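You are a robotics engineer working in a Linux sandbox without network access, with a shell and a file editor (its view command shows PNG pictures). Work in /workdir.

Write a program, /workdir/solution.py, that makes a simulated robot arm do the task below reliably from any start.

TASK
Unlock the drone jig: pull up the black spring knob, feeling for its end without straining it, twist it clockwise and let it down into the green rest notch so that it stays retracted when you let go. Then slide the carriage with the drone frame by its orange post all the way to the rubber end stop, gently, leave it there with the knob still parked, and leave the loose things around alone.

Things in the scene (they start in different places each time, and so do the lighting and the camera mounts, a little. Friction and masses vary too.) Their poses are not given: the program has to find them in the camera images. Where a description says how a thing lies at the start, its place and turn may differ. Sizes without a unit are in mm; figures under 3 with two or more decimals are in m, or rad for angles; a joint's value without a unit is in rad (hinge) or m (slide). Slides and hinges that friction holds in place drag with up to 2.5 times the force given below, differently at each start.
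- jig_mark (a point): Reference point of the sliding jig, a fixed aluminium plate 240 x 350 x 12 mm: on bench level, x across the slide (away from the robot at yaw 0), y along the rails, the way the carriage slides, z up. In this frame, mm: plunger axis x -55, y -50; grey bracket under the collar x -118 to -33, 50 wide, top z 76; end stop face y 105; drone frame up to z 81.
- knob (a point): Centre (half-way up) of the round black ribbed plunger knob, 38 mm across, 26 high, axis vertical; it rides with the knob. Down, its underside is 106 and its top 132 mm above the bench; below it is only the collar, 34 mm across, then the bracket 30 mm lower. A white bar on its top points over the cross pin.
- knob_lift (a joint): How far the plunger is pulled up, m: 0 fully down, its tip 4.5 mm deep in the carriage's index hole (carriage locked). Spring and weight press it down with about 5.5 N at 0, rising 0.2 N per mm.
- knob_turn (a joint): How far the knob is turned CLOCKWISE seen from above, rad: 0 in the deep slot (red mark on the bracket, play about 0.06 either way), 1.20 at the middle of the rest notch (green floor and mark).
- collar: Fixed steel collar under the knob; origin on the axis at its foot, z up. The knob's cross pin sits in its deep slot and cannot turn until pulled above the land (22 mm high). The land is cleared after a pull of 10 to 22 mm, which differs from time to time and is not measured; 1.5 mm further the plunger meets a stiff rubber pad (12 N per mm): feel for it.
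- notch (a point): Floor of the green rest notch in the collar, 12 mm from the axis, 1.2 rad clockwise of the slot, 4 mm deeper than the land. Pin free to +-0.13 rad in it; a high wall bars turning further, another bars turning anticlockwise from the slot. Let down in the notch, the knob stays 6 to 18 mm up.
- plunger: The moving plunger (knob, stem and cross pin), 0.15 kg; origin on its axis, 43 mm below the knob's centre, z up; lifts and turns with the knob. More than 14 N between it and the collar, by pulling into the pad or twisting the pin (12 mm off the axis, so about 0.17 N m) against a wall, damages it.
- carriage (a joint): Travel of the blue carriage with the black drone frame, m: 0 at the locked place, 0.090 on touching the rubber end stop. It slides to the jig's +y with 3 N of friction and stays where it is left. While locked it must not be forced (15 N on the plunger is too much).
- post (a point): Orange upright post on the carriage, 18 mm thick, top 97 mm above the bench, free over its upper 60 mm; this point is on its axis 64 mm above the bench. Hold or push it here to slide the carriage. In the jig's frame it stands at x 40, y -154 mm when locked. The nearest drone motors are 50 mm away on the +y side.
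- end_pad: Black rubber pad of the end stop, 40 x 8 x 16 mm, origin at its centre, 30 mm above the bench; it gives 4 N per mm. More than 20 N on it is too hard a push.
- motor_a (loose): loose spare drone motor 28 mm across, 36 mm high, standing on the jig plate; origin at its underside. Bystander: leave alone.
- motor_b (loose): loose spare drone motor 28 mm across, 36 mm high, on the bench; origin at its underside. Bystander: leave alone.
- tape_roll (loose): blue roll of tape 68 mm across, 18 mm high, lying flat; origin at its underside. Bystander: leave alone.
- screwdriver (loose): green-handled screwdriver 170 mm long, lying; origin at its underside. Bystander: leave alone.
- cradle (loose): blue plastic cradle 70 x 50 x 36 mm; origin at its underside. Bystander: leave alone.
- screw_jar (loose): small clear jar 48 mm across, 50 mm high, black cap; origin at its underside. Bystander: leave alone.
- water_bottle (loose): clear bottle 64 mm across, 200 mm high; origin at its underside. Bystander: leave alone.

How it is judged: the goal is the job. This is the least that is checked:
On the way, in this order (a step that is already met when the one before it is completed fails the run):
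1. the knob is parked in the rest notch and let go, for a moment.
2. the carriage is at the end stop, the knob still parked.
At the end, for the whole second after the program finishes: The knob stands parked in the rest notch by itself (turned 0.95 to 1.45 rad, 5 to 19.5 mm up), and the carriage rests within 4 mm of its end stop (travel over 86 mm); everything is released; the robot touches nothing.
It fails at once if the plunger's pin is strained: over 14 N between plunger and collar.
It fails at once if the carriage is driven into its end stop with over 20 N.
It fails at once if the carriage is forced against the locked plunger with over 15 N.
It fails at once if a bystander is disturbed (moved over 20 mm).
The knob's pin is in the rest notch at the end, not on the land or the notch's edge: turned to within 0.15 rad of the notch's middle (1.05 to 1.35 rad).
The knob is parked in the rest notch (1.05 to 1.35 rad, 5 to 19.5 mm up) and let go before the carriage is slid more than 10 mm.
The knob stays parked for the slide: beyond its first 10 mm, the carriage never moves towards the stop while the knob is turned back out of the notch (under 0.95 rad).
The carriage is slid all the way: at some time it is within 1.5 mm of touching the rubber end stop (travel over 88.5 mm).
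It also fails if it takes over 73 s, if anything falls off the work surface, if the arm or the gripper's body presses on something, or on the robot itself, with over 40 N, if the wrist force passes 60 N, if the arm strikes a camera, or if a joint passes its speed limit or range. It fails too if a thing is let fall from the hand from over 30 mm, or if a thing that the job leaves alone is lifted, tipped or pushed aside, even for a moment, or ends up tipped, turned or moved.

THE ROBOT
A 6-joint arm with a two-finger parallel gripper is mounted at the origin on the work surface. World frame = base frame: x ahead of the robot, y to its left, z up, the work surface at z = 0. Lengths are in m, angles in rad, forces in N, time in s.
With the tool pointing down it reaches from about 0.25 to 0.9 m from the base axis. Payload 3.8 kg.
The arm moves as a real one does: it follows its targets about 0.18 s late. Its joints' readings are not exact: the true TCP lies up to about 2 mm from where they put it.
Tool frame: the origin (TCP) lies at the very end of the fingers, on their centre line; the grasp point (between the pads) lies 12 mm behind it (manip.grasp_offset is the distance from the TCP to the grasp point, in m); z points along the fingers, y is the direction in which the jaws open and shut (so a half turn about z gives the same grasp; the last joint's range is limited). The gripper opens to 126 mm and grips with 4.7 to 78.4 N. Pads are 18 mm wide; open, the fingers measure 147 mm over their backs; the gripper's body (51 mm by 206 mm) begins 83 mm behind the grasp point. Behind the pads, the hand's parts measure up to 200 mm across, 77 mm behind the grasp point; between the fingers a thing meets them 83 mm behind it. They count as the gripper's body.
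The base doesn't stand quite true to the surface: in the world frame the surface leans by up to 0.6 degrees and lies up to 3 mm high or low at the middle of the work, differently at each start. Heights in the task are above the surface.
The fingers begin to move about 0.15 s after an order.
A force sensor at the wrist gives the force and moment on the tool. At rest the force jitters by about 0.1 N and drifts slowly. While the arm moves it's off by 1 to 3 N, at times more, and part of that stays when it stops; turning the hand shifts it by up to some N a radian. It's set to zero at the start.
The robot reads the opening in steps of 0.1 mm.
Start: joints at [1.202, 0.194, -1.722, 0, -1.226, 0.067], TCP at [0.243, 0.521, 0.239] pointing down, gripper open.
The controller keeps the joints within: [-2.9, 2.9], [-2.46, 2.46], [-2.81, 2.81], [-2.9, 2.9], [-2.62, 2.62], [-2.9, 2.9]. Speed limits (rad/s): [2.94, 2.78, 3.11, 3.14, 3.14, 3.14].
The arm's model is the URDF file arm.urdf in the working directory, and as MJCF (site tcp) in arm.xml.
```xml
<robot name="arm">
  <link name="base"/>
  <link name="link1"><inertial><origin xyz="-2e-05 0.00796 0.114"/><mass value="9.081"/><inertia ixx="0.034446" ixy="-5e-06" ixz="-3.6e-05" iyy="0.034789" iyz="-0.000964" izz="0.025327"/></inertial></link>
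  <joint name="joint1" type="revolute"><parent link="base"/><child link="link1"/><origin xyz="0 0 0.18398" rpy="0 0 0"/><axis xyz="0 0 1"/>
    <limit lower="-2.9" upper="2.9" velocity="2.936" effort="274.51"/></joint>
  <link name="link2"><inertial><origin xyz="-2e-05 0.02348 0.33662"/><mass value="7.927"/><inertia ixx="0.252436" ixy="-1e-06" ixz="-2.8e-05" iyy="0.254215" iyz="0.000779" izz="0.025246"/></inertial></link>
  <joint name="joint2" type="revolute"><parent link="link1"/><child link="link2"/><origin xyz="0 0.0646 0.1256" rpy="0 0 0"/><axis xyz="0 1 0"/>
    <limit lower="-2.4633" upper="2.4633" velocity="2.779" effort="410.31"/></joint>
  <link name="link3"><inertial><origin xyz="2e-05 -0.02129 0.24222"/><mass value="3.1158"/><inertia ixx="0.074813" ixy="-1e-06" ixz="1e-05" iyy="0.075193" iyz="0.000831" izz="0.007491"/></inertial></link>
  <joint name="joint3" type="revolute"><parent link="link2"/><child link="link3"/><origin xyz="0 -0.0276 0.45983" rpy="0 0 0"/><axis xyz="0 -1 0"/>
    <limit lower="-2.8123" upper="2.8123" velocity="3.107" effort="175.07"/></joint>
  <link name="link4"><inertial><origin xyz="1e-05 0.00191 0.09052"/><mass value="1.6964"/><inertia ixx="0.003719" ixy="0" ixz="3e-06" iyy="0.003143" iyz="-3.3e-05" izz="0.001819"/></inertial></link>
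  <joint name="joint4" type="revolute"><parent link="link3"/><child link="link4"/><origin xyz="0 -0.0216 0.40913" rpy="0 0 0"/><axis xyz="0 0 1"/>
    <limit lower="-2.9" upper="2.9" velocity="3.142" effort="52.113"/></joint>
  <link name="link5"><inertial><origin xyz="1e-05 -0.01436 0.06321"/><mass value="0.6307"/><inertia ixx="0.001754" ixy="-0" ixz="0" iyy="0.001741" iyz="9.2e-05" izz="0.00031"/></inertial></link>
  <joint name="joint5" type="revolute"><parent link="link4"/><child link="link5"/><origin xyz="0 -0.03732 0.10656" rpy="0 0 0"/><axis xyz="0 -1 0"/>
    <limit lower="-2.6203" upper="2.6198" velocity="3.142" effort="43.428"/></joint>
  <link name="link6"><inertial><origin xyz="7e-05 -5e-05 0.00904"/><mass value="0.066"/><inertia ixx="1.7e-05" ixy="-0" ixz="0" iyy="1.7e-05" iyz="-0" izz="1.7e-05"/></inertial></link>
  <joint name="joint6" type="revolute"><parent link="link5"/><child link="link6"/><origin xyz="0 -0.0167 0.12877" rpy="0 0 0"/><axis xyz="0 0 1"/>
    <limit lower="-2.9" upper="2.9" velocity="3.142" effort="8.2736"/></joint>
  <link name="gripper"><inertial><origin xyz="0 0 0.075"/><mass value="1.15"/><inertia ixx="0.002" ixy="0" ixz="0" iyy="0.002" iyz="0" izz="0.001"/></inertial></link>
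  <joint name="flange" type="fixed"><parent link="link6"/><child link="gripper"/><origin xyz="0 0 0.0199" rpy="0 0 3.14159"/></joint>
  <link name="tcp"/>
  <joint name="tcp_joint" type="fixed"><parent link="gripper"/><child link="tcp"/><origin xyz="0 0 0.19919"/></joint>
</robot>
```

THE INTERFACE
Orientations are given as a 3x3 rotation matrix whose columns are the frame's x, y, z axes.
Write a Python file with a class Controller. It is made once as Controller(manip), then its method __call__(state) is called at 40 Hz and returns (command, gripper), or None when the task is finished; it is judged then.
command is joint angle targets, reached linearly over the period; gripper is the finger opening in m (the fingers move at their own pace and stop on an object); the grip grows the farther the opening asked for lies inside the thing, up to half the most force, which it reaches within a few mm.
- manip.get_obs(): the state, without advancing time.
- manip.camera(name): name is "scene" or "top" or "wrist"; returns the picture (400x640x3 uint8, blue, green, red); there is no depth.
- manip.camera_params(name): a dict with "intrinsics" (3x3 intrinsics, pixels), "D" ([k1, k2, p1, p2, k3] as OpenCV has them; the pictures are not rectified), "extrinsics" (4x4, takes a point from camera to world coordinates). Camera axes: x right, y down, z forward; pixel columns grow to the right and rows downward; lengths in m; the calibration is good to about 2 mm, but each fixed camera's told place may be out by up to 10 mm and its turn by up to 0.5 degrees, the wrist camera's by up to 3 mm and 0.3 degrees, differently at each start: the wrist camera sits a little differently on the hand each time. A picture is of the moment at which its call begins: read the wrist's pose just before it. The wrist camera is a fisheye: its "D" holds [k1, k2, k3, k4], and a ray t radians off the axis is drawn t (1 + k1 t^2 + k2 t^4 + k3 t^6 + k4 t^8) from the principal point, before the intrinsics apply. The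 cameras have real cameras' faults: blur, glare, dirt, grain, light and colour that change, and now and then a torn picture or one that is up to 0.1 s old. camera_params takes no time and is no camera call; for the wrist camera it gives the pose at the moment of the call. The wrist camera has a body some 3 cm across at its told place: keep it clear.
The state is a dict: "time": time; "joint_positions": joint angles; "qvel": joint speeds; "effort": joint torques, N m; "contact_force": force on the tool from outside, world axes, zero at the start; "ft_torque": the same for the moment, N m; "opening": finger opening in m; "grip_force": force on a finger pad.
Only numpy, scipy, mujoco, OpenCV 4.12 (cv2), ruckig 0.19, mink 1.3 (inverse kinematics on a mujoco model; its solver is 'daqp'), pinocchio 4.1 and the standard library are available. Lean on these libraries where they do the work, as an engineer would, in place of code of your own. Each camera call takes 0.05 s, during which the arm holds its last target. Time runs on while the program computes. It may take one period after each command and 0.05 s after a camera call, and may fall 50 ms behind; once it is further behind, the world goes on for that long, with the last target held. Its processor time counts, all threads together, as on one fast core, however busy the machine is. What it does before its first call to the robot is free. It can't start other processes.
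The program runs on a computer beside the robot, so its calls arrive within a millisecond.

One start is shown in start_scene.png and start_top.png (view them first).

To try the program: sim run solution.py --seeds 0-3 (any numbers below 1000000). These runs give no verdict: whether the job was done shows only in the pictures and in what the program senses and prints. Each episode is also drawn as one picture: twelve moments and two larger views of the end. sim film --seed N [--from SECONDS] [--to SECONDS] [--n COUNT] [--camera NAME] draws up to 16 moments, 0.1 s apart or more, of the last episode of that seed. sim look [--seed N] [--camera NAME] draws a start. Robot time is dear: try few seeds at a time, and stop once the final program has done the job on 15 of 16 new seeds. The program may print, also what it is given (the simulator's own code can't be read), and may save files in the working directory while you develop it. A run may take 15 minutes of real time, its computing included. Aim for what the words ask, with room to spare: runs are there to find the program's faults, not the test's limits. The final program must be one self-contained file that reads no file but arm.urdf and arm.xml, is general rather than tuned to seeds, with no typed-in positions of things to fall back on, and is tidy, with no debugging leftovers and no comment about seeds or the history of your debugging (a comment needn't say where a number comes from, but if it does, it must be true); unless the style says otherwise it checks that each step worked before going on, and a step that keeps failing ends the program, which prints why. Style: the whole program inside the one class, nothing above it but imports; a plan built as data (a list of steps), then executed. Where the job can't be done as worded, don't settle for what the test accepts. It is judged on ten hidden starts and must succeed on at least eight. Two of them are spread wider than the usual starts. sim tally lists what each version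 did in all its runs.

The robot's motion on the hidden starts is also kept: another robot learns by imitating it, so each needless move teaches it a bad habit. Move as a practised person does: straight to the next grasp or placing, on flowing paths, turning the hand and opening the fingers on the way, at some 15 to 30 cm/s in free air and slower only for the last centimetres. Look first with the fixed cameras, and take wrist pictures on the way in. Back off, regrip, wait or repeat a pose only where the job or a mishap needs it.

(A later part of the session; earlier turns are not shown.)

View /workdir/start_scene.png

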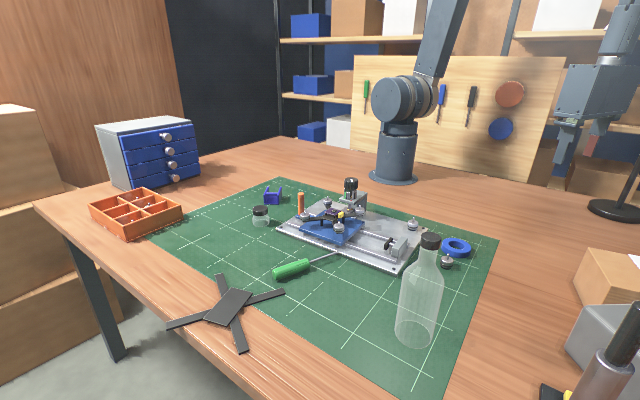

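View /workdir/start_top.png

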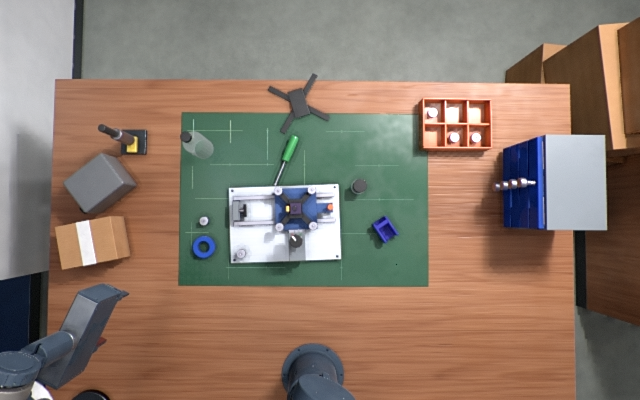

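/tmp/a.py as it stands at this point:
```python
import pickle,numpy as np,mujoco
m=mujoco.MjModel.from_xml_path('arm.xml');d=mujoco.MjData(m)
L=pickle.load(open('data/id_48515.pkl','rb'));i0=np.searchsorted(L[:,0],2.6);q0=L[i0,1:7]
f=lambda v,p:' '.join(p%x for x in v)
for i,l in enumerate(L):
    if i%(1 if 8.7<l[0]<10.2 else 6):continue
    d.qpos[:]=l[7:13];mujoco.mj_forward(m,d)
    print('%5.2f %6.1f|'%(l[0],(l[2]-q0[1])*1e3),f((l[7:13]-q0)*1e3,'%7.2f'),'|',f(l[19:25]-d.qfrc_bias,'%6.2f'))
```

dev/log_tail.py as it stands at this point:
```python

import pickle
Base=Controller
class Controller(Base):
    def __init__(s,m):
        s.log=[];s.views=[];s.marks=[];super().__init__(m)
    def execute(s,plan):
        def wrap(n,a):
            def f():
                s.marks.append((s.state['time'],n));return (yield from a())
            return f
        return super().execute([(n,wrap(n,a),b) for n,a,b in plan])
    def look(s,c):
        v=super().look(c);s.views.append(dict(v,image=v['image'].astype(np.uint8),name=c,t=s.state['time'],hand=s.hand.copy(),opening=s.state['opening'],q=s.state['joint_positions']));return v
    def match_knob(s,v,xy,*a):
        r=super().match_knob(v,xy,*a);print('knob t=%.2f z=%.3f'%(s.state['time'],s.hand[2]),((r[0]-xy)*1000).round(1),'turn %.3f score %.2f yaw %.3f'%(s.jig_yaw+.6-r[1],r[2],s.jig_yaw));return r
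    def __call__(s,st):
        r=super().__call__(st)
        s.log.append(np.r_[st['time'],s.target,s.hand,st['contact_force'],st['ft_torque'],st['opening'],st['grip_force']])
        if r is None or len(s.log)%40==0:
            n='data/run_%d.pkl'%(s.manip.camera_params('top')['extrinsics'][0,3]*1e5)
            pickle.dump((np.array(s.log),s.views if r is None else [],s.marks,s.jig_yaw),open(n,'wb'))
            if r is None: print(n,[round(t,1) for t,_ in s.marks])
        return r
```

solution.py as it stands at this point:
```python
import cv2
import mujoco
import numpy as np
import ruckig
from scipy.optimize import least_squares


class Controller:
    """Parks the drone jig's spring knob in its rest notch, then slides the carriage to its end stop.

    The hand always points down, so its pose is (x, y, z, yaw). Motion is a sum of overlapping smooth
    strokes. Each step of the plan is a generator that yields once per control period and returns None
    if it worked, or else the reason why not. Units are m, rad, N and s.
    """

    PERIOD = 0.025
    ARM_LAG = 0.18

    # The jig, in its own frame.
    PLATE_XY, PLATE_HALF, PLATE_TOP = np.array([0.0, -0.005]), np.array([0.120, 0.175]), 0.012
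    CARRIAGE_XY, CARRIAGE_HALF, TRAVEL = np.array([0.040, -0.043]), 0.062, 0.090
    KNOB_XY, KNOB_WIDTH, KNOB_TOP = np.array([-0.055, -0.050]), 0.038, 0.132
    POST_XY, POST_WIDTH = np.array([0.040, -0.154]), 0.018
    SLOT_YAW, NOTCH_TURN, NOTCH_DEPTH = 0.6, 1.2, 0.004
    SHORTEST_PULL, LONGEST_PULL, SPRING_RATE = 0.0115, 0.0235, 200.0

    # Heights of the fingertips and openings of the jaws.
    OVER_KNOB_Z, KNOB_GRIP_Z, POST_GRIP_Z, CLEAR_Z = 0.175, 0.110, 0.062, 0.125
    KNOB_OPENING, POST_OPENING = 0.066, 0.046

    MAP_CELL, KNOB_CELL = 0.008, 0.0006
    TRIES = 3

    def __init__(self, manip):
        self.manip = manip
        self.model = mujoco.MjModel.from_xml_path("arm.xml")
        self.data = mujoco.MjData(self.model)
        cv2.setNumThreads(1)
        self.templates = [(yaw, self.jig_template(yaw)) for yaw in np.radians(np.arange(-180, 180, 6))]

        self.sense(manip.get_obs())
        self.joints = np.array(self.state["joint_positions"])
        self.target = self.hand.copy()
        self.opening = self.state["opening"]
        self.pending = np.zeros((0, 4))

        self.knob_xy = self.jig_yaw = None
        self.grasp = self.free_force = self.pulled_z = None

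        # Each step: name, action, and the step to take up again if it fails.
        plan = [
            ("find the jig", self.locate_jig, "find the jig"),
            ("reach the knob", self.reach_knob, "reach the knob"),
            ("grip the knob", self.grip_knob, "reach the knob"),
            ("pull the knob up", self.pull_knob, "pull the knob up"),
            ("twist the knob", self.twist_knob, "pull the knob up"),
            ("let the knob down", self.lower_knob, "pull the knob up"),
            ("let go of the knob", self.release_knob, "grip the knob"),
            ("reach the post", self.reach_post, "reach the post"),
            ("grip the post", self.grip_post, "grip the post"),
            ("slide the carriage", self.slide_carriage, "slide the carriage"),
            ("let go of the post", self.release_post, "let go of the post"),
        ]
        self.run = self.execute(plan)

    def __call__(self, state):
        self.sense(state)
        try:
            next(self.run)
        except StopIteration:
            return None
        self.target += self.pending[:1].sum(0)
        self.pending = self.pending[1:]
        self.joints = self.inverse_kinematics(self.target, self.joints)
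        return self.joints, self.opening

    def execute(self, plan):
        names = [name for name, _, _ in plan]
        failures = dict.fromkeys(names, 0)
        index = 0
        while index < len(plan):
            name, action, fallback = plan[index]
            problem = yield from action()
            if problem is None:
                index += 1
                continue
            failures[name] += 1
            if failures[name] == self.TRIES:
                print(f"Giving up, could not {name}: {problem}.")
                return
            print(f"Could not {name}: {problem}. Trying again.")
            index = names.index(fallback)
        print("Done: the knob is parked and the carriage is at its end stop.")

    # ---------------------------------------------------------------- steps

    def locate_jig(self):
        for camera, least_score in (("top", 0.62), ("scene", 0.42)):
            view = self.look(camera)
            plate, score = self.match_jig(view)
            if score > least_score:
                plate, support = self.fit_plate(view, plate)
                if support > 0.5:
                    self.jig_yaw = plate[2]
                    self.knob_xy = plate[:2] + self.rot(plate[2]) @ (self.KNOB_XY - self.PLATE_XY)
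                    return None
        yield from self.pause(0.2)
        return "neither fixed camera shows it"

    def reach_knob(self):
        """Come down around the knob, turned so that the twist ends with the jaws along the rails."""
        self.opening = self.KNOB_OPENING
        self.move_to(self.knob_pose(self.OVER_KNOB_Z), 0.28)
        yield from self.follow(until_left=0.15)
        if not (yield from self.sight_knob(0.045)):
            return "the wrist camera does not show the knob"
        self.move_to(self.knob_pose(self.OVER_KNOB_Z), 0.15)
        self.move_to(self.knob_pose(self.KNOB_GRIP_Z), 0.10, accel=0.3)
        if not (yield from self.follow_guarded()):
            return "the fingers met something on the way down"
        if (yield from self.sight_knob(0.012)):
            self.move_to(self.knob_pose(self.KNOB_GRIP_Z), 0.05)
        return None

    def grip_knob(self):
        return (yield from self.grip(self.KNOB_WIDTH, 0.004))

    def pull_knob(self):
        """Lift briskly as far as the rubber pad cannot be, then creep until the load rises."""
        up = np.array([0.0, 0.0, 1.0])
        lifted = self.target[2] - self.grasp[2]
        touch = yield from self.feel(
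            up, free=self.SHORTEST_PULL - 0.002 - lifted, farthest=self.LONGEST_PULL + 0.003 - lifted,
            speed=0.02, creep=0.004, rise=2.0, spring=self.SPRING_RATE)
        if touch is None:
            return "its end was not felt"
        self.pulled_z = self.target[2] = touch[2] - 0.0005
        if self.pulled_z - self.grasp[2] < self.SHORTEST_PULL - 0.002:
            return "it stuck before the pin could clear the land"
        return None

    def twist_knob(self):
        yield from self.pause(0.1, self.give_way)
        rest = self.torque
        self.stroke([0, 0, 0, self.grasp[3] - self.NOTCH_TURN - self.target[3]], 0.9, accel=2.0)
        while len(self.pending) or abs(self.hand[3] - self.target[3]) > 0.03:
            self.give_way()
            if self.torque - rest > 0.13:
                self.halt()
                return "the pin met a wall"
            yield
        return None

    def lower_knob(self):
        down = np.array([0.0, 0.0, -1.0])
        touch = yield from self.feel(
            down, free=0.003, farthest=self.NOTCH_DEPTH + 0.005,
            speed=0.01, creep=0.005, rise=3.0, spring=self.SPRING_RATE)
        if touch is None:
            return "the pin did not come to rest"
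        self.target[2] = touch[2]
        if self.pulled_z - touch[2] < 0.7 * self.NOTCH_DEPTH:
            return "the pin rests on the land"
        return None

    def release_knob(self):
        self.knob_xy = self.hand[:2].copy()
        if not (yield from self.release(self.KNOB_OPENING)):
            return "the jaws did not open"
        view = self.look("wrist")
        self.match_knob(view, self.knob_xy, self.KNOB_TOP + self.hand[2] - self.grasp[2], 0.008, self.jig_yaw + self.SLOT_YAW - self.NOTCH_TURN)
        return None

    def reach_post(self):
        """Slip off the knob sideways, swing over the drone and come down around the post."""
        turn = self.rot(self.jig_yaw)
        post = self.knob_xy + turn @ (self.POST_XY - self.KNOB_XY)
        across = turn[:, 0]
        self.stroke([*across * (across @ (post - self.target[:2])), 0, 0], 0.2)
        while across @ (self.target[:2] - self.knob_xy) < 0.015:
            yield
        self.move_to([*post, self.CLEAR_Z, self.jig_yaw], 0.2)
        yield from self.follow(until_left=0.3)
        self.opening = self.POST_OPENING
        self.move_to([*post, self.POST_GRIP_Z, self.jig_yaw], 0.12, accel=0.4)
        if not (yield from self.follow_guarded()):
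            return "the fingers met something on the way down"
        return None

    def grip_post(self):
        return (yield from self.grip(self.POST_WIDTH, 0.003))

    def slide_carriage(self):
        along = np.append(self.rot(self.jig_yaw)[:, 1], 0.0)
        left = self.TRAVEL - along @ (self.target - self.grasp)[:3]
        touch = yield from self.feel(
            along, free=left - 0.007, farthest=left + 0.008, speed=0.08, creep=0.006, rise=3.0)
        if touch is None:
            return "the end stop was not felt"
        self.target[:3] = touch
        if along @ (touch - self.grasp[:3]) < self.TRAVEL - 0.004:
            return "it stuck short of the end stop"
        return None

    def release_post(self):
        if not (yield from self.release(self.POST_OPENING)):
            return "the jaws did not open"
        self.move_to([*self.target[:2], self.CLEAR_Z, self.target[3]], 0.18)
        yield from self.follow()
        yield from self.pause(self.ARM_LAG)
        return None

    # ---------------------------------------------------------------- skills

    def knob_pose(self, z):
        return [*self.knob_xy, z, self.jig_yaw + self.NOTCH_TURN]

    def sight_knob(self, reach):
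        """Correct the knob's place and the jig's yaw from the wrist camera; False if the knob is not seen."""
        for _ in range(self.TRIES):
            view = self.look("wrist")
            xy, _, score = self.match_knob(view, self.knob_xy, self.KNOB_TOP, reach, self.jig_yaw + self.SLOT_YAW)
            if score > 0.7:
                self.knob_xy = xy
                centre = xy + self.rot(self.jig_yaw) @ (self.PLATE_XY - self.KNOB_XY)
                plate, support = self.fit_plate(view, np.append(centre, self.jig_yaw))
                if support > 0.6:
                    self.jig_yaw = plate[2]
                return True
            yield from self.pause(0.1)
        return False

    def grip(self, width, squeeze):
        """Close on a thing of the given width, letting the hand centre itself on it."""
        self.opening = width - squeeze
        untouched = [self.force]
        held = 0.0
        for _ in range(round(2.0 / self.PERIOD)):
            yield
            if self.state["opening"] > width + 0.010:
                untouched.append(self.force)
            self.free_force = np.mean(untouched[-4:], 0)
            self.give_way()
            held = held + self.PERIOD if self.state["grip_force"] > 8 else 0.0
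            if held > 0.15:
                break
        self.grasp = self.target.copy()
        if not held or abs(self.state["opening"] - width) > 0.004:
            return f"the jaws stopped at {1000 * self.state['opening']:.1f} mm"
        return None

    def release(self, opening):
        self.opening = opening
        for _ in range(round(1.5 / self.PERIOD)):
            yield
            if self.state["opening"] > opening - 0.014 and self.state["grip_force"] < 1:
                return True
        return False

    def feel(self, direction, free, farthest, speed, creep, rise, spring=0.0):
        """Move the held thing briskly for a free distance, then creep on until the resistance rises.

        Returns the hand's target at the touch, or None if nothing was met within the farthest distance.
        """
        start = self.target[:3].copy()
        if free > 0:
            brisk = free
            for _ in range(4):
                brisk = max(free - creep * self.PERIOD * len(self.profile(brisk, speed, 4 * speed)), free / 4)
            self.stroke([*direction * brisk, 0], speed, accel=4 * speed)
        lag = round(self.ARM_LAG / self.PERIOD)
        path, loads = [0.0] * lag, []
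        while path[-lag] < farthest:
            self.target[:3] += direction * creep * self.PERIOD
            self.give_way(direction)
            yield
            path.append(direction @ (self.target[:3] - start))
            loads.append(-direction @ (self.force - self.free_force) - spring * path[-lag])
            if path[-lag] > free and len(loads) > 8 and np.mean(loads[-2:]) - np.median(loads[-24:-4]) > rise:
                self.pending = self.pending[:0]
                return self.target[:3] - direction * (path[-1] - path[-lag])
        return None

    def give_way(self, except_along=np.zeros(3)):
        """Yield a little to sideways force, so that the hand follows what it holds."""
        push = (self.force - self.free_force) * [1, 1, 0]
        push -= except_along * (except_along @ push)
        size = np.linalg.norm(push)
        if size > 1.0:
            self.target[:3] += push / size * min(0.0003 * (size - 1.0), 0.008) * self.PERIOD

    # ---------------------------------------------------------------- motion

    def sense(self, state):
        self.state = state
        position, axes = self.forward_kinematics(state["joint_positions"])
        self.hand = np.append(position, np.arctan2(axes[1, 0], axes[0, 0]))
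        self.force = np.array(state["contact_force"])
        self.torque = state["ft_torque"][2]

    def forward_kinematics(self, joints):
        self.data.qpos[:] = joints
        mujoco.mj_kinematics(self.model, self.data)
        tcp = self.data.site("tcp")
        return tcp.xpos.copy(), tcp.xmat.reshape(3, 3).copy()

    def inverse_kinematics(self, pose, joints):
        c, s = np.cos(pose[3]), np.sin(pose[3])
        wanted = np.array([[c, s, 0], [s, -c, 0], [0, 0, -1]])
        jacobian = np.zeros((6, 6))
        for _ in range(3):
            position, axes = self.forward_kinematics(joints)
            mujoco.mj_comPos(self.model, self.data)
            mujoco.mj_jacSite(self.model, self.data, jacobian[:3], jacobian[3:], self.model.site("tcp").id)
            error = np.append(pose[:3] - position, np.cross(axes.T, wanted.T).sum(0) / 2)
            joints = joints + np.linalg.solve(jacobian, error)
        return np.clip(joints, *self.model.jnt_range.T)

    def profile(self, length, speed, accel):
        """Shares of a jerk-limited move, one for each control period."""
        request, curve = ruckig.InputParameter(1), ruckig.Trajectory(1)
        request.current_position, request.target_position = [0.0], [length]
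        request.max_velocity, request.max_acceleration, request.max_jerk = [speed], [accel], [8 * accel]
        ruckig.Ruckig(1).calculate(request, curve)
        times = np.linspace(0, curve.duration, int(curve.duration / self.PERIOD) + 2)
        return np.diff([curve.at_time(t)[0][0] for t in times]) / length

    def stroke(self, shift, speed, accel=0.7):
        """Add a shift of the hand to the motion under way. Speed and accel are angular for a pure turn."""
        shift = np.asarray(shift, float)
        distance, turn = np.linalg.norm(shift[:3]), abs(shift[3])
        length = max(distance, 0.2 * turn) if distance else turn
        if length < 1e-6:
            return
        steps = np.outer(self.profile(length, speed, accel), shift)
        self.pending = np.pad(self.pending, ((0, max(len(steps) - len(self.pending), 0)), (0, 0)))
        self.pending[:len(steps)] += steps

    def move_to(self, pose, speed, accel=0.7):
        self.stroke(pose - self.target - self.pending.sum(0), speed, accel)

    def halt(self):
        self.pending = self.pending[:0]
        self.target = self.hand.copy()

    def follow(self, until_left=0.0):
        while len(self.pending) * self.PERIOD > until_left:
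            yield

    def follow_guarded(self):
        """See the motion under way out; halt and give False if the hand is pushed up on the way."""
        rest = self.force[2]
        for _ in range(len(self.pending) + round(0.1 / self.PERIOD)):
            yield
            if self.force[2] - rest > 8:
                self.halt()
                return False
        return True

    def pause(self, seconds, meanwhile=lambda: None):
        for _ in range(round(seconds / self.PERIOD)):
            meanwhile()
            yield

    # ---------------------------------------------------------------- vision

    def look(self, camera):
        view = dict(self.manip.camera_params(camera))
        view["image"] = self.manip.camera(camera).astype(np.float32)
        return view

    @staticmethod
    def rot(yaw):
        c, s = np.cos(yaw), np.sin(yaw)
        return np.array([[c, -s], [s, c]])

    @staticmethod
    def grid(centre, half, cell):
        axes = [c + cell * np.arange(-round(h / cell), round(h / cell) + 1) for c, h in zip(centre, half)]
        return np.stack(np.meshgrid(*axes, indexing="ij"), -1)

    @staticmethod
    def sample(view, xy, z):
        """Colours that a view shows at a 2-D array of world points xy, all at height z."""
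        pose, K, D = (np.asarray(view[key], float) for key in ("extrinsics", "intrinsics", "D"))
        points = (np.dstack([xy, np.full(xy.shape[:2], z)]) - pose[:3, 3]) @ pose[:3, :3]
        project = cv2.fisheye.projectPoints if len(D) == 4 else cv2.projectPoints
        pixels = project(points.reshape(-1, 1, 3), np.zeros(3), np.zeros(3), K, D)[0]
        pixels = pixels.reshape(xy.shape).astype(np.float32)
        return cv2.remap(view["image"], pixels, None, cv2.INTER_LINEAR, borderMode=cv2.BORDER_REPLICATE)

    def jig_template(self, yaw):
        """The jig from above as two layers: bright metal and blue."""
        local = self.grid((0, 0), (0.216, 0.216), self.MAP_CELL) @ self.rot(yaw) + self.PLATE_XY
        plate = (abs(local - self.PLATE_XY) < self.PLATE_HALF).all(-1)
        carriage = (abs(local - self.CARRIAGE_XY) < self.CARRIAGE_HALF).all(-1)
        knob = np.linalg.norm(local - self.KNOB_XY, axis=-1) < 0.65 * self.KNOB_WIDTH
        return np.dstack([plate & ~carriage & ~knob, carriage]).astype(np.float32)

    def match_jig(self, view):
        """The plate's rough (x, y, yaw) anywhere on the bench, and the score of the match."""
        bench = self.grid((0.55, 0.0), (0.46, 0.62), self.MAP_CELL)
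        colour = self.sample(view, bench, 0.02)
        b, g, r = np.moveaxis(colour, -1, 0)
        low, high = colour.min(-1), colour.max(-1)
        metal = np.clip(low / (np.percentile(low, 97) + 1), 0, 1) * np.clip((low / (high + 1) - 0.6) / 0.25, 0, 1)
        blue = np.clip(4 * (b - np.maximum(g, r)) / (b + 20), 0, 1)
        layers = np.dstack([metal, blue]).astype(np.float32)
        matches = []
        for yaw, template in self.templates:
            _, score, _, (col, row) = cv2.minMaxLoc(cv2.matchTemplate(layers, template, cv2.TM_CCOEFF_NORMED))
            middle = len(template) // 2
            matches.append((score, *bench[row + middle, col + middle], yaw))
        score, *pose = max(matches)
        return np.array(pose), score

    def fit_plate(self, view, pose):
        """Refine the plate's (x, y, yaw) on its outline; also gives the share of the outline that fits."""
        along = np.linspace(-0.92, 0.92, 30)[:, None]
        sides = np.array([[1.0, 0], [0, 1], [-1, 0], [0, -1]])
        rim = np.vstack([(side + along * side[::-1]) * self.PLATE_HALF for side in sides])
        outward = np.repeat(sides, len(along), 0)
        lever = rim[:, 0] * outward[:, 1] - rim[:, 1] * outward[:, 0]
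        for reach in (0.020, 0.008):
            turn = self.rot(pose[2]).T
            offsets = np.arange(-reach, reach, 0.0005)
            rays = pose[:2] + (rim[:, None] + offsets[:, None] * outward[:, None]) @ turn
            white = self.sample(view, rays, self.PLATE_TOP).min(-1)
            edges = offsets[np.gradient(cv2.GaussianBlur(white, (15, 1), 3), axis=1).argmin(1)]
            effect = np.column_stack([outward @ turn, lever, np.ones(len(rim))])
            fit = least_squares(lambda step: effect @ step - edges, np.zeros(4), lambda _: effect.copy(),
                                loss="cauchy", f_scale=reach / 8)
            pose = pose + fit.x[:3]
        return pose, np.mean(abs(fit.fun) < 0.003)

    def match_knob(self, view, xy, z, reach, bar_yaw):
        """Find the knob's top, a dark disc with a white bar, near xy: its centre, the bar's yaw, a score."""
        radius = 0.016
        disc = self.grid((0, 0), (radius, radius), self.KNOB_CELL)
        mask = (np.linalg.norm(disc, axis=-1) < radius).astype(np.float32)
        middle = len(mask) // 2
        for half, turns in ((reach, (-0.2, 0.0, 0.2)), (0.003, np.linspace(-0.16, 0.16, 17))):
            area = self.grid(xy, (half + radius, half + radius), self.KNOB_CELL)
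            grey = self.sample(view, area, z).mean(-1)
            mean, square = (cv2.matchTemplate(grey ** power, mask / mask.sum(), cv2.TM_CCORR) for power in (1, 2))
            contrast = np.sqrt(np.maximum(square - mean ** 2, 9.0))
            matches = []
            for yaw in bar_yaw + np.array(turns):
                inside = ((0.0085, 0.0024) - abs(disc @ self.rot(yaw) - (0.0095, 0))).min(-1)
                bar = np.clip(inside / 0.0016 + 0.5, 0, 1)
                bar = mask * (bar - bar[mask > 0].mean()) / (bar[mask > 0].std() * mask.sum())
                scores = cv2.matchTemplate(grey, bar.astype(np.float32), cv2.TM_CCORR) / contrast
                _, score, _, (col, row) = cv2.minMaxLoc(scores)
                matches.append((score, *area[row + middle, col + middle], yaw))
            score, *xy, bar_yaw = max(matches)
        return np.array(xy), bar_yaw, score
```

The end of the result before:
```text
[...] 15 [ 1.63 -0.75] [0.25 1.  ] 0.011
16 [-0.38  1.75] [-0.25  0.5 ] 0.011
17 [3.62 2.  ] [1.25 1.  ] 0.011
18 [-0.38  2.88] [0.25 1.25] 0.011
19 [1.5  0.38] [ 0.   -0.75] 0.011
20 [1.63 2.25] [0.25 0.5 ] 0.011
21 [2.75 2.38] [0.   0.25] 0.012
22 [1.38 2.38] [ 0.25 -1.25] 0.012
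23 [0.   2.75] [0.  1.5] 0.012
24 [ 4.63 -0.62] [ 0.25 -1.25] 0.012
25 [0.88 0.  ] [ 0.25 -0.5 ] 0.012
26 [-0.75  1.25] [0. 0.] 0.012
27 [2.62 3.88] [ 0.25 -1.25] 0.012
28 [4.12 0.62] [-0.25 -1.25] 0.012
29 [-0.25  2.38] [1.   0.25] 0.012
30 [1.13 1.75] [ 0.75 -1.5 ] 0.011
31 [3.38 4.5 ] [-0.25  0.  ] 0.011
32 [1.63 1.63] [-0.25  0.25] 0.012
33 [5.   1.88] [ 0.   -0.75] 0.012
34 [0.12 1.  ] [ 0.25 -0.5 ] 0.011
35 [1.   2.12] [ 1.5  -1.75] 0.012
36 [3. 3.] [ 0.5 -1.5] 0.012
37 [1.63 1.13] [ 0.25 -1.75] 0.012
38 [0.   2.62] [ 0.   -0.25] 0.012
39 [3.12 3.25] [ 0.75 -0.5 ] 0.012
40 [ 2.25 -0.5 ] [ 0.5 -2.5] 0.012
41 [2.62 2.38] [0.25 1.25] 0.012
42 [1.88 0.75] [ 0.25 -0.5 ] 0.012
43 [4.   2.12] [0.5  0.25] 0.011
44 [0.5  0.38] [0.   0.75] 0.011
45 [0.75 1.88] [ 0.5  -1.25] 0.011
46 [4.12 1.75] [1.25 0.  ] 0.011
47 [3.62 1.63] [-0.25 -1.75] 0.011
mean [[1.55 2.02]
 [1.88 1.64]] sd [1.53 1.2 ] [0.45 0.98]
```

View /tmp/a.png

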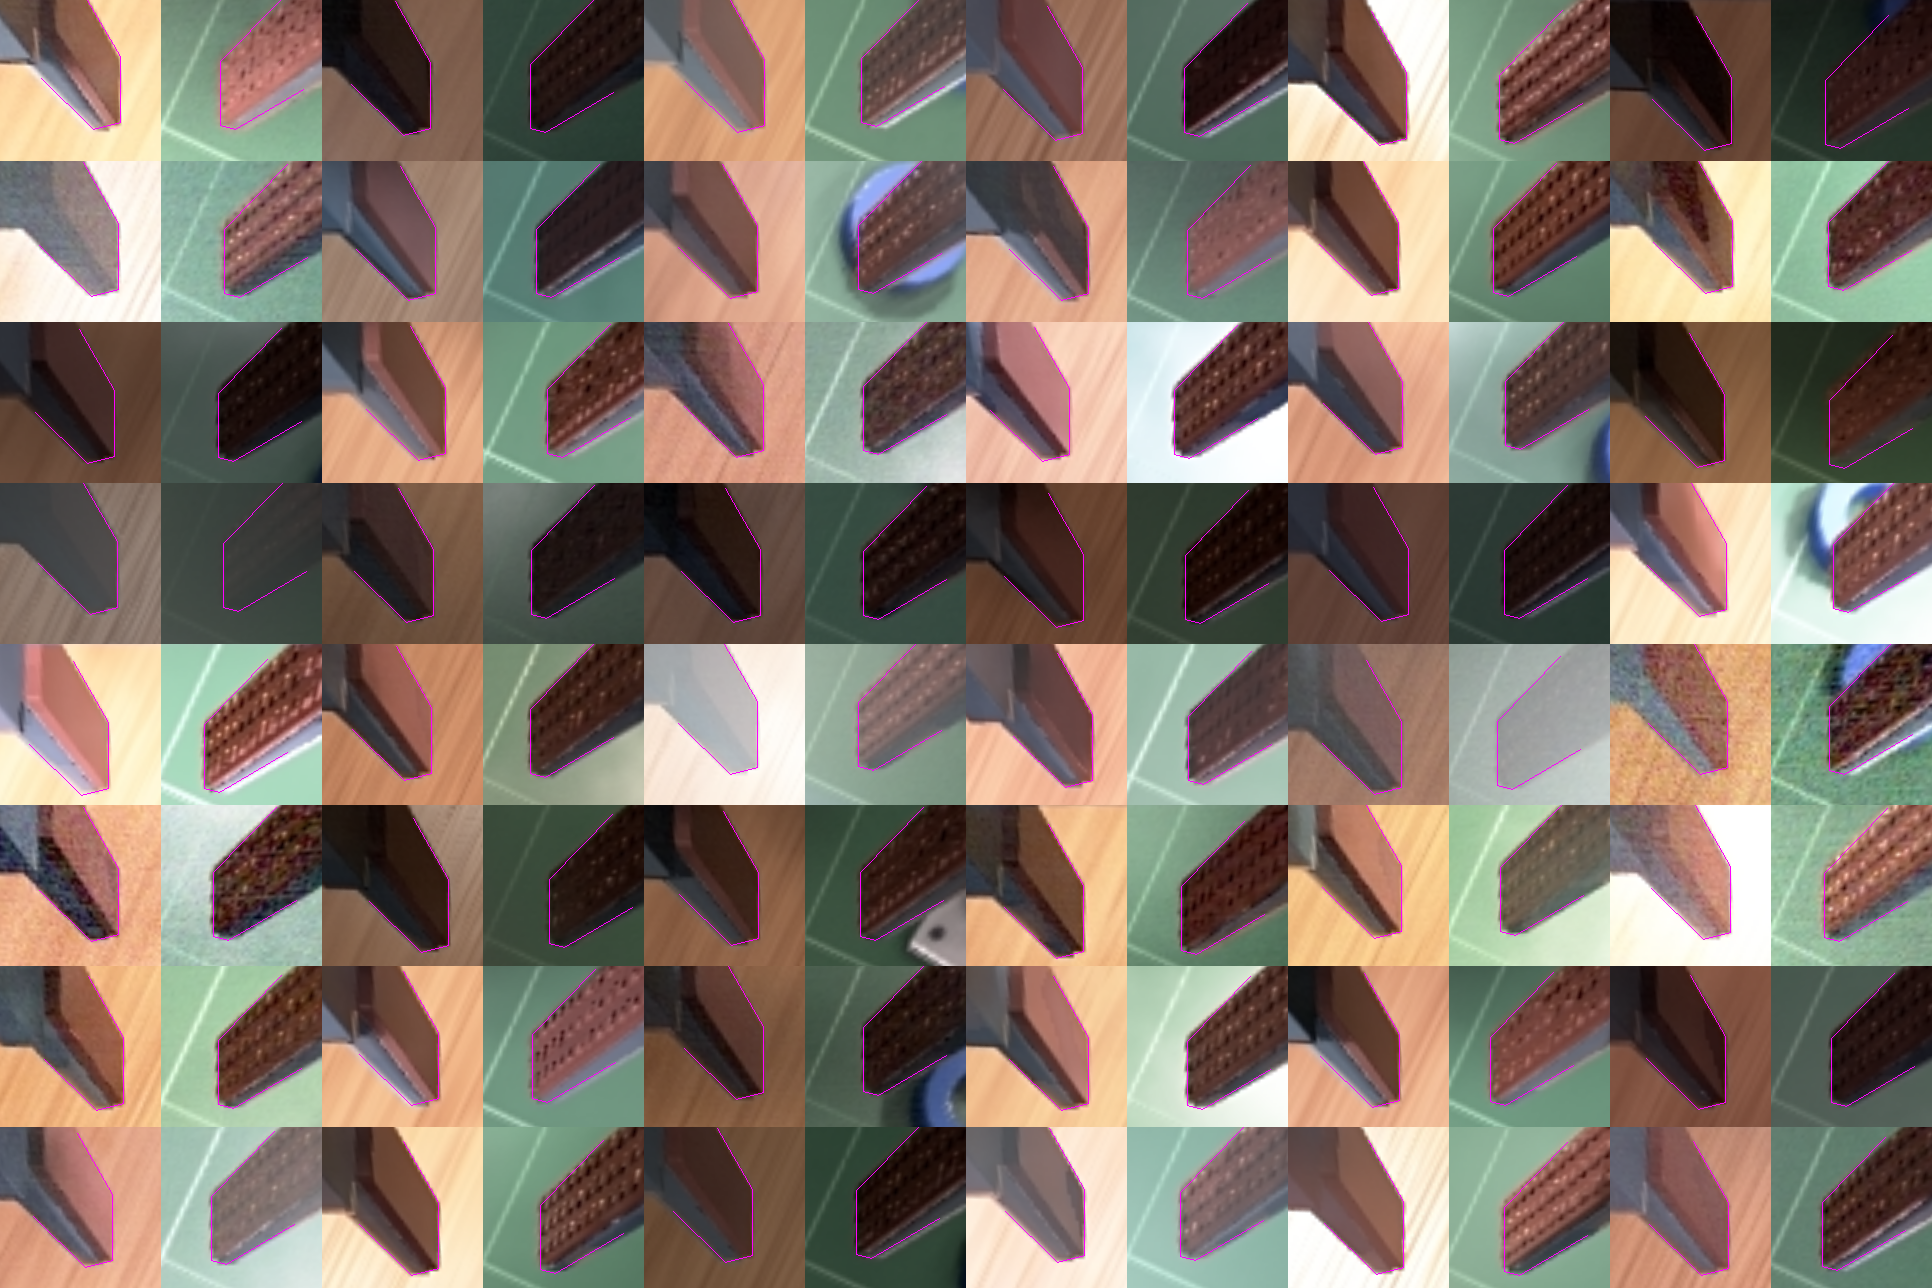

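```bash
cd /workdir; cat > /tmp/ed.py <<'E'
s=open('solution.py').read()
def between(a,b,new):
    global s
    i=s.index(a);j=s.index(b,i);s=s[:i]+new+s[j:]
def rep(a,b):
    global s
    assert s.count(a)==1,a
    s=s.replace(a,b)
between("    PERIOD = 0.025","    # The jig, in its own","""    PERIOD = 0.025

    # The joint servos, as measured in free air: smoothing of the targets, gains and dry friction.
    SERVO_LAG = 0.124
    STIFFNESS = np.array([4125.0, 6460.0, 2650.0, 740.0, 615.0, 315.0])
    DAMPING = np.array([240.0, 340.0, 110.0, 14.0, 12.0, 5.0])
    FRICTION = np.array([16.5, 26.7, 10.4, 3.9, 2.8, 0.53])

    # Outlines of the wide-open fingers, as a true wrist camera draws them on the tool's x-y plane.
    FINGER_OUTLINES = 0.001 * np.array([
        [[-23.8, -73.0], [-8.6, -64.2], [8.0, -64.4], [9.6, -71.0], [-3.2, -84.0]],
        [[-24.0, 80.0], [-7.6, 64.2], [8.2, 64.4], [9.4, 68.0], [-0.8, 85.0]]])

""")
between("        self.knob_xy = self.jig_yaw = None","        self.run = self.execute","""        self.sent = self.joints.copy()
        self.smoothed = [self.joints.copy()] * 4
        self.breakaway = self.servo_bias = None

        self.camera_error = np.zeros(3)
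        self.knob_xy = self.jig_yaw = self.knob_turn = None
        self.grasp = self.free_force = self.pulled_z = None

        # Each step: name, action, and the step to take up again if it fails.
        plan = [
            ("check the wrist camera", self.calibrate_wrist, "check the wrist camera"),
            ("find the jig", self.locate_jig, "find the jig"),
            ("reach the knob", self.reach_knob, "reach the knob"),
            ("grip the knob", self.grip_knob, "reach the knob"),
            ("pull the knob up", self.pull_knob, "pull the knob up"),
            ("twist the knob", self.twist_knob, "pull the knob up"),
            ("let the knob down", self.lower_knob, "pull the knob up"),
            ("let go of the knob", self.release_knob, "grip the knob"),
            ("reach the post", self.reach_post, "reach the post"),
            ("slide the carriage", self.slide_carriage, "slide the carriage"),
            ("withdraw", self.withdraw, "withdraw"),
        ]
""")
rep("        return self.joints, self.opening","        return self.joint_command(), self.opening")
rep("    def locate_jig(self):",'''    def calibrate_wrist(self):
        """Measure how far the wrist camera sits off its told place from where it shows the fingers."""
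        view = self.look("wrist")
        tool = np.eye(4)
        tool[:3, 3], tool[:3, :3] = self.hand[:3], self.axes
        view["extrinsics"] = np.linalg.inv(tool) @ view["extrinsics"]
        left, right = (self.match_outline(view, outline) for outline in self.FINGER_OUTLINES)
        if np.linalg.norm(left - right) > 0.005:
            yield from self.pause(0.1)
            return "the two fingers disagree"
        self.camera_error[:2] = (left + right) / 2
        return None

    def locate_jig(self):''')
between("        if (yield from self.sight_knob(0.012)):","    def reach_post(self):",'''        return None

    def grip_knob(self):
        """Close gently, letting the hand centre itself on the knob."""
        self.opening = self.KNOB_WIDTH + 0.006
        yield
        yield from self.sight_knob(0.012)
        yield
        self.begin_fine_motion()
        self.move_to(self.knob_pose(self.target[2]), 0.03, accel=0.3)
        yield from self.follow()
        self.free_force = self.force
        for _ in range(round(2.5 / self.PERIOD)):
            push = self.give_way()
            if push < 6:
                self.opening = max(self.opening - 0.016 * self.PERIOD, self.KNOB_WIDTH - 0.003)
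            yield
            if self.state["grip_force"] > 18:
                break
        self.grasp = self.hand.copy()
        if self.state["grip_force"] < 12 or abs(self.state["opening"] - self.KNOB_WIDTH) > 0.003:
            return f"the jaws stopped at {1000 * self.state['opening']:.1f} mm"
        return None

    def pull_knob(self):
        """Lift briskly as far as the rubber pad cannot be, then creep until the load rises."""
        lifted = self.hand[2] - self.grasp[2]
        touch = yield from self.feel(
            self.UP, free=self.SHORTEST_PULL - 0.002 - lifted, farthest=self.LONGEST_PULL + 0.003 - lifted,
            speed=0.015, creep=0.005, rise=1.5, spring=self.SPRING_RATE, meanwhile=self.give_way)
        if touch is None:
            return "its end was not felt"
        self.pulled_z = touch[2] - 0.0006
        if self.pulled_z - self.grasp[2] < self.SHORTEST_PULL - 0.002:
            return "it stuck before the pin could clear the land"
        return None

    def twist_knob(self):
        """Turn with the plunger held just short of the pad, where the pin is clear of the land."""
        rest = self.torque
        self.stroke([0, 0, 0, self.grasp[3] + self.knob_turn - self.NOTCH_TURN - self.target[3]], 0.9, accel=2.0)
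        while len(self.pending):
            self.give_way()
            self.target[2] += 4 * (self.pulled_z - self.hand[2]) * self.PERIOD
            if self.torque - rest > 0.13:
                self.halt()
                return "the pin met a wall"
            yield
        return None

    def lower_knob(self):
        touch = yield from self.feel(
            -self.UP, free=0.0, farthest=self.NOTCH_DEPTH + 0.004,
            speed=0.006, creep=0.006, rise=3.0, spring=self.SPRING_RATE, meanwhile=self.give_way)
        if touch is None:
            return "the pin did not come to rest"
        if self.pulled_z - touch[2] < 0.7 * self.NOTCH_DEPTH:
            return "the pin rests on the land"
        return None

    def release_knob(self):
        self.knob_xy = self.hand[:2].copy()
        if not (yield from self.release(self.KNOB_OPENING)):
            return "the jaws did not open"
        self.end_fine_motion()
        view = self.look("wrist")
        self.match_knob(view, self.knob_xy, self.KNOB_TOP + self.hand[2] - self.grasp[2], 0.008, self.jig_yaw + self.SLOT_YAW - self.NOTCH_TURN)
        return None

''')
between("    def grip_post(self):","    # ---------------------------------------------------------------- skills",'''    def slide_carriage(self):
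        """Push the post with the pad of the trailing finger, the jaws loose around it."""
        along = np.append(self.rot(self.jig_yaw)[:, 1], 0.0)
        slack = (self.POST_OPENING - self.POST_WIDTH) / 2
        end = along[:2] @ self.knob_xy + (self.POST_XY - self.KNOB_XY)[1] + self.TRAVEL + slack
        left = end - along @ self.hand[:3]
        touch = yield from self.feel(along, free=left - 0.005, farthest=left + 0.006, speed=0.08, creep=0.007, rise=2.5)
        if touch is None:
            return "the end stop was not felt"
        print("stop at", 1000 * (along @ touch - end))
        return None

    def withdraw(self):
        self.opening = self.KNOB_OPENING
        yield from self.pause(0.1)
        self.move_to([*self.target[:2], self.CLEAR_Z, self.target[3]], 0.18)
        yield from self.follow()
        yield from self.pause(0.2)
        return None

''')
rep("    MAP_CELL, KNOB_CELL","    UP = np.array([0.0, 0.0, 1.0])\n    MAP_CELL, KNOB_CELL")
rep("xy, _, score = self.match_knob(view, self.knob_xy, self.KNOB_TOP,","xy, bar_yaw, score = self.match_knob(view, self.knob_xy, self.KNOB_TOP,")
rep("""                    self.jig_yaw = plate[2]
                return True""","""                    self.jig_yaw = plate[2]
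                self.knob_turn = np.clip(self.jig_yaw + self.SLOT_YAW - bar_yaw, -0.06, 0.06) / 2
                return True""")
between("    def grip(self, width","    def release(self","")
between("    def feel(self","    # ---------------------------------------------------------------- motion",'''    def feel(self, direction, free, farthest, speed, creep, rise, spring=0.0, meanwhile=lambda: None):
        """Move briskly for a free distance, then creep on until the resistance rises, and stop there.

        Returns the hand's position at the touch, or None if nothing was met within the farthest distance.
        """
        start, pace, ordered, gone, loads = self.hand[:3].copy(), 0.0, 0.0, 0.0, []
        accel = 4 * speed
        while gone < farthest and ordered < farthest + 0.010:
            braking = np.sqrt(creep ** 2 + accel * max(free - ordered, 0))
            pace = min(pace + accel * self.PERIOD, speed, braking)
            ordered += pace * self.PERIOD
            self.target[:3] += direction * pace * self.PERIOD
            meanwhile()
            yield
            gone = direction @ (self.hand[:3] - start)
            loads.append(-direction @ self.force - spring * gone)
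            if gone > free and len(loads) > 6 and min(loads[-2:]) - np.median(loads[-20:-3]) > rise:
                self.target[:3] -= direction * pace * 0.1
                return self.hand[:3].copy()
        return None

    def give_way(self):
        """Yield to sideways force, so that the hand follows the knob's axis; gives that force's size."""
        push = (self.force - self.free_force)[:2]
        size = np.linalg.norm(push)
        if size > 1.5:
            self.target[:2] += push / size * min(0.0002 * (size - 1.5), 0.005) * self.PERIOD
        return size

''')
between("    def sense(self","    def forward_kinematics",'''    def sense(self, state):
        self.state = state
        position, self.axes = self.forward_kinematics(state["joint_positions"])
        self.hand = np.append(position, np.arctan2(self.axes[1, 0], self.axes[0, 0]))
        self.force = np.array(state["contact_force"])
        self.torque = state["ft_torque"][2]

    def servo_torques(self):
        """The motors' torque beyond gravity, and the part of it that their integrators have built up."""
        self.data.qpos[:] = self.state["joint_positions"]
        mujoco.mj_forward(self.model, self.data)
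        torque = self.state["effort"] - self.data.qfrc_bias
        before, now, after = self.smoothed[:3]
        error = now - self.state["joint_positions"]
        error_rate = (after - before) / (2 * self.PERIOD) - self.state["qvel"]
        return torque, torque - self.STIFFNESS * error - self.DAMPING * error_rate

    def begin_fine_motion(self):
        torque, self.servo_bias = self.servo_torques()
        self.breakaway = np.clip(torque, -self.FRICTION, self.FRICTION) * 0.9

    def end_fine_motion(self):
        self.breakaway = None

    def joint_command(self):
        """Joint targets for the hand's target.

        Dry friction gives each joint some 8 mrad of dead band, too much for work on the knob. In fine
        motion the targets are therefore offset by what it takes to break each joint free the way it is to go.
        """
        previous, self.joints = self.joints, self.inverse_kinematics(self.target, self.joints)
        command = self.joints
        if self.breakaway is not None:
            step = self.joints - previous
            self.breakaway += (0.9 * self.FRICTION * np.sign(step) - self.breakaway) * -np.expm1(-abs(step) / 1e-4)
            self.servo_bias += 0.5 * (self.servo_torques()[1] - self.servo_bias)
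            wanted = self.joints + (self.breakaway - self.servo_bias) / self.STIFFNESS
            command = np.append((2 * wanted - self.smoothed[-1])[:5], self.joints[5])
        share = -np.expm1(-self.PERIOD / self.SERVO_LAG)
        latest = self.smoothed[-1]
        self.smoothed = self.smoothed[1:] + [latest + share * ((self.sent + command) / 2 - latest)]
        self.sent = command
        return command

''')
rep("        self.joints = self.inverse_kinematics(self.target, self.joints)\n        return self.joint","        return self.joint")
rep("""        view["image"] = self.manip.camera(camera).astype(np.float32)
""","""        view["image"] = self.manip.camera(camera).astype(np.float32)
        for _ in range(round(0.05 / self.PERIOD)):
            self.note_command(self.sent)
        if camera == "wrist":
            view["extrinsics"] = np.array(view["extrinsics"])
            view["extrinsics"][:3, 3] -= self.axes @ self.camera_error
""")
between("        share = -np.expm1(-self.PERIOD","    def forward_kinematics",'''        self.note_command(command)
        return command

    def note_command(self, command):
        """Keep track of the smoothed targets that the servos will be following."""
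        share, latest = -np.expm1(-self.PERIOD / self.SERVO_LAG), self.smoothed[-1]
        self.smoothed = self.smoothed[1:] + [latest + share * ((self.sent + command) / 2 - latest)]
        self.sent = command

''')
open('solution.py','w').write(s)
E
python /tmp/ed.py
sed -i "s/st\['opening'\],st\['grip_force'\]\])/st['opening'],st['grip_force'],s.sent,s.joints,st['joint_positions'],*s.servo_torques()])/" dev/log_tail.py
sed -i 's/T\[2\]\]/T[3]]/; s/else (2,99)/else (3,99)/' dev/show.py
cat > dev/standin.py <<'E'
"""Stand-in model of arm + plunger, for tuning the contact loops."""
import sys;sys.path.insert(0,'.')
import numpy as np,mujoco
from solution import Controller
def run(off=(1,1),pad=.018,freeze=10,fr=1.,xy=(.44,.1),yaw=0.,show=False,kc=6e4,turn0=0.,bias=3.):
    m=mujoco.MjModel.from_xml_path('arm.xml');m.opt.timestep=.001;m.opt.gravity[:]=0;m.opt.noslip_iterations=10;d=mujoco.MjData(m)
    mg=mujoco.MjModel.from_xml_path('arm.xml');dg=mujoco.MjData(mg)
    m.dof_frictionloss[:]=Controller.FRICTION*fr;kp=Controller.STIFFNESS;k1=np.array([190,239,70,3.5,3.6,.4]);k2=np.array([248,360,117,15.3,13.3,5.4])
    rng=np.random.default_rng(0);W=dict(f=np.zeros(3),tz=0,tau=np.zeros(6),op=.066,g=0,turn=turn0)
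    def st():
        dg.qpos[:]=d.qpos;mujoco.mj_forward(mg,dg)
        return dict(time=d.time,joint_positions=d.qpos+rng.normal(0,5e-6,6),qvel=d.qvel+rng.normal(0,.0015,6),effort=W['tau']+dg.qfrc_bias,contact_force=W['f']+rng.normal(0,.1,3)+np.array([.3,-1,.1])*bias*W['turn']/1.2,ft_torque=np.array([0,0,W['tz']+rng.normal(0,.008)-.03*W['turn']]),opening=W['op'],grip_force=W['g'])
    class M: get_obs=staticmethod(st)
    class C(Controller):
        def execute(s,plan):
            def wrap(n,a):
                def f():
                    s.step=n;return (yield from a())
                return f
            names=[p[0] for p in plan]
            return super().execute([(n,wrap(n,a),b) for n,a,b in plan[names.index('reach the knob'):names.index('reach the post')]])
        def look(s,c): return None
        def match_knob(s,v,xy_,*a): return np.array(xy),yaw+.6-W['turn'],1.
        def fit_plate(s,v,p): return p,0
    d.qpos[:]=[.3,0,-2,0,-1.1,0];c=C(M)
    for _ in range(8):d.qpos[:]=c.inverse_kinematics(np.array([*xy,.18,yaw+1.2]),d.qpos.copy())
    c=C(M);c.knob_xy=np.array(xy);c.jig_yaw=yaw
    K=np.array(xy)+c.rot(yaw+1.2)@np.array(off)*1e-3
    r=d.qpos.copy();Q=[r.copy()]*45;G=[.066]*150;last=r.copy();I=np.zeros(6);J=np.zeros((6,6));lift=0;vl=0;anchor=None;pk={};ya=None
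    while d.time<40:
        o=c(st())
        if o is None:break
        for i in range(25):
            Q.append(last+(o[0]-last)*(i+1)/25);G.append(o[1]);u=Q.pop(0);g=G.pop(0);rd=(u-r)/.124;r=r+rd*.001
            mujoco.mj_step1(m,d);p=d.site_xpos[0];R=d.site_xmat[0].reshape(3,3);mujoco.mj_jacSite(m,d,J[:3],J[3:],0)
            e=(K-p[:2])@R[:2,:2];pen=(.038-W['op'])/2;n1,n2=max(0,pen+e[1])*kc/2,max(0,pen-e[1])*kc/2;W['g']=(n1+n2)/2
            W['op']+=np.clip((np.clip((g-W['op'])*2e4,-39,39)+W['g'])/200,-.18,.18)*.001
            s_=np.array([e[0],lift-p[2]]);t=np.zeros(2);hy=np.arctan2(R[1,0],R[0,0])
            if n1+n2>0:
                if anchor is None:anchor=s_.copy();ya=hy+W['turn']
                t=(s_-anchor)*kc;n=np.linalg.norm(t)
                if n>.9*(n1+n2):t*=.9*(n1+n2)/n;anchor=s_-t/kc
                W['turn']=ya-hy
            else:anchor=None
            T=W['turn'];floor=0 if T<.07 else pad-.0055 if abs(T-1.2)<.13 else pad-.0015
            fp=max(0,lift-pad)*12e3;ff=max(0,floor-lift)*1e5;W['tz']=max(0,T-1.33)*10
            lift+=(-t[1]-5.5-200*lift-fp+ff)/200*.001
            f=R[:,0]*t[0]+R[:,1]*(n1-n2)+np.array([0,0,t[1]]);W['f']=W['f']+.1*(f-W['f'])
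            if np.linalg.norm(f)<freeze:I+=4*kp*(r-d.qpos)*.001
            W['tau']=kp*(r-d.qpos)+I+k1*rd-k2*d.qvel;d.qfrc_applied[:]=W['tau']+J[:3].T@f;mujoco.mj_step2(m,d)
            a=pk.setdefault(c.step,np.zeros(4));a[:3]=np.maximum(a[:3],[np.linalg.norm(f[:2]),fp,ff]);a[3]+=.001
        last=o[0].copy()
        if show and c.step!='reach the knob':print('%5.2f %-18s'%(d.time,c.step),W['f'].round(1),'lift %.2f turn %.2f op %.1f'%(lift*1e3,W['turn'],W['op']*1e3),((o[0]-c.joints)*1e3).round(1))
    print(f'off{off} pad{pad} frz{freeze} fr{fr}',' | '.join(k.split()[0]+' %.0f %.0f %.0f %.1fs'%tuple(v) for k,v in list(pk.items())[1:]),'turn %.2f'%W['turn'])
if __name__=='__main__':
    np.set_printoptions(suppress=True,linewidth=200)
    print('per step: lateral, pad, floor peak N, time')
    for fz in (1,10,99):
        for fr in (.9,1.,1.2):run(freeze=fz,fr=fr)
    for o in ((0,0),(2.5,0),(-2.5,1),(0,-2)):run(off=o,pad=.0115)
E
python dev/standin.py | grep -v Done
```

```text
per step: lateral, pad, floor peak N, time
off(1, 1) pad0.018 frz1 fr0.9 grip 19 0 21 1.0s | pull 4 4 8 3.0s | twist 7 5 0 1.9s | let 6 0 10 1.2s | let 6 0 13 0.3s turn 1.20
off(1, 1) pad0.018 frz1 fr1.0 grip 21 0 21 1.1s | pull 5 3 11 3.0s | twist 10 5 0 1.9s | let 6 0 9 1.2s | let 5 0 13 0.3s turn 1.20
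off(1, 1) pad0.018 frz1 fr1.2 grip 24 0 21 1.3s | pull 6 3 11 3.2s | twist 9 5 0 1.9s | let 6 0 9 1.2s | let 5 0 13 0.3s turn 1.20
off(1, 1) pad0.018 frz10 fr0.9 grip 19 0 21 1.0s | pull 12 4 0 3.0s | twist 13 7 0 1.9s | let 16 1 12 1.2s | let 14 0 16 0.3s turn 1.20
off(1, 1) pad0.018 frz10 fr1.0 grip 21 0 21 1.1s | pull 3 3 0 3.0s | twist 15 8 24 1.9s | let 17 0 8 1.2s | let 15 0 12 0.3s turn 1.20
Could not let the knob down: the pin rests on the land. Trying again.
Could not let the knob down: the pin rests on the land. Trying again.
Giving up, could not let the knob down: the pin rests on the land.
off(1, 1) pad0.018 frz10 fr1.2 grip 24 0 21 1.3s | pull 11 4 13 3.6s | twist 8 6 0 1.9s | let 6 0 28 1.7s turn 1.20
Could not let the knob down: the pin rests on the land. Trying again.
Could not let the knob down: the pin rests on the land. Trying again.
Giving up, could not let the knob down: the pin rests on the land.
off(1, 1) pad0.018 frz99 fr0.9 grip 19 0 21 1.7s | pull 16 3 0 3.3s | twist 17 21 23 1.9s | let 17 20 0 0.7s turn 1.20
Could not let the knob down: the pin rests on the land. Trying again.
Could not let the knob down: the pin rests on the land. Trying again.
Giving up, could not let the knob down: the pin rests on the land.
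off(1, 1) pad0.018 frz99 fr1.0 grip 21 0 21 1.5s | pull 16 4 0 3.4s | twist 16 19 18 1.9s | let 18 17 0 0.9s turn 1.20
off(1, 1) pad0.018 frz99 fr1.2 grip 24 0 20 1.0s | pull 4 3 0 3.2s | twist 8 15 14 1.9s | let 7 0 9 1.2s | let 6 0 12 0.3s turn 1.20
Could not let the knob down: the pin rests on the land. Trying again.
Could not let the knob down: the pin rests on the land. Trying again.
Giving up, could not let the knob down: the pin rests on the land.
off(0, 0) pad0.0115 frz10 fr1.0 grip 8 0 9 0.7s | pull 14 4 9 2.1s | twist 13 8 0 1.9s | let 11 9 0 0.7s turn 1.20
off(2.5, 0) pad0.0115 frz10 fr1.0 grip 8 0 9 0.7s | pull 14 3 9 1.7s | twist 13 6 0 1.9s | let 17 0 8 1.2s | let 12 0 11 0.3s turn 1.20
off(-2.5, 1) pad0.0115 frz10 fr1.0 grip 21 0 21 1.1s | pull 4 3 0 1.7s | twist 12 9 19 1.9s | let 6 0 10 1.2s | let 5 0 14 0.3s turn 1.20
off(0, -2) pad0.0115 frz10 fr1.0 grip 18 0 7 1.0s | pull 18 3 9 1.7s | twist 13 8 18 1.9s | let 15 1 8 1.2s | let 13 0 10 0.3s turn 1.20
```

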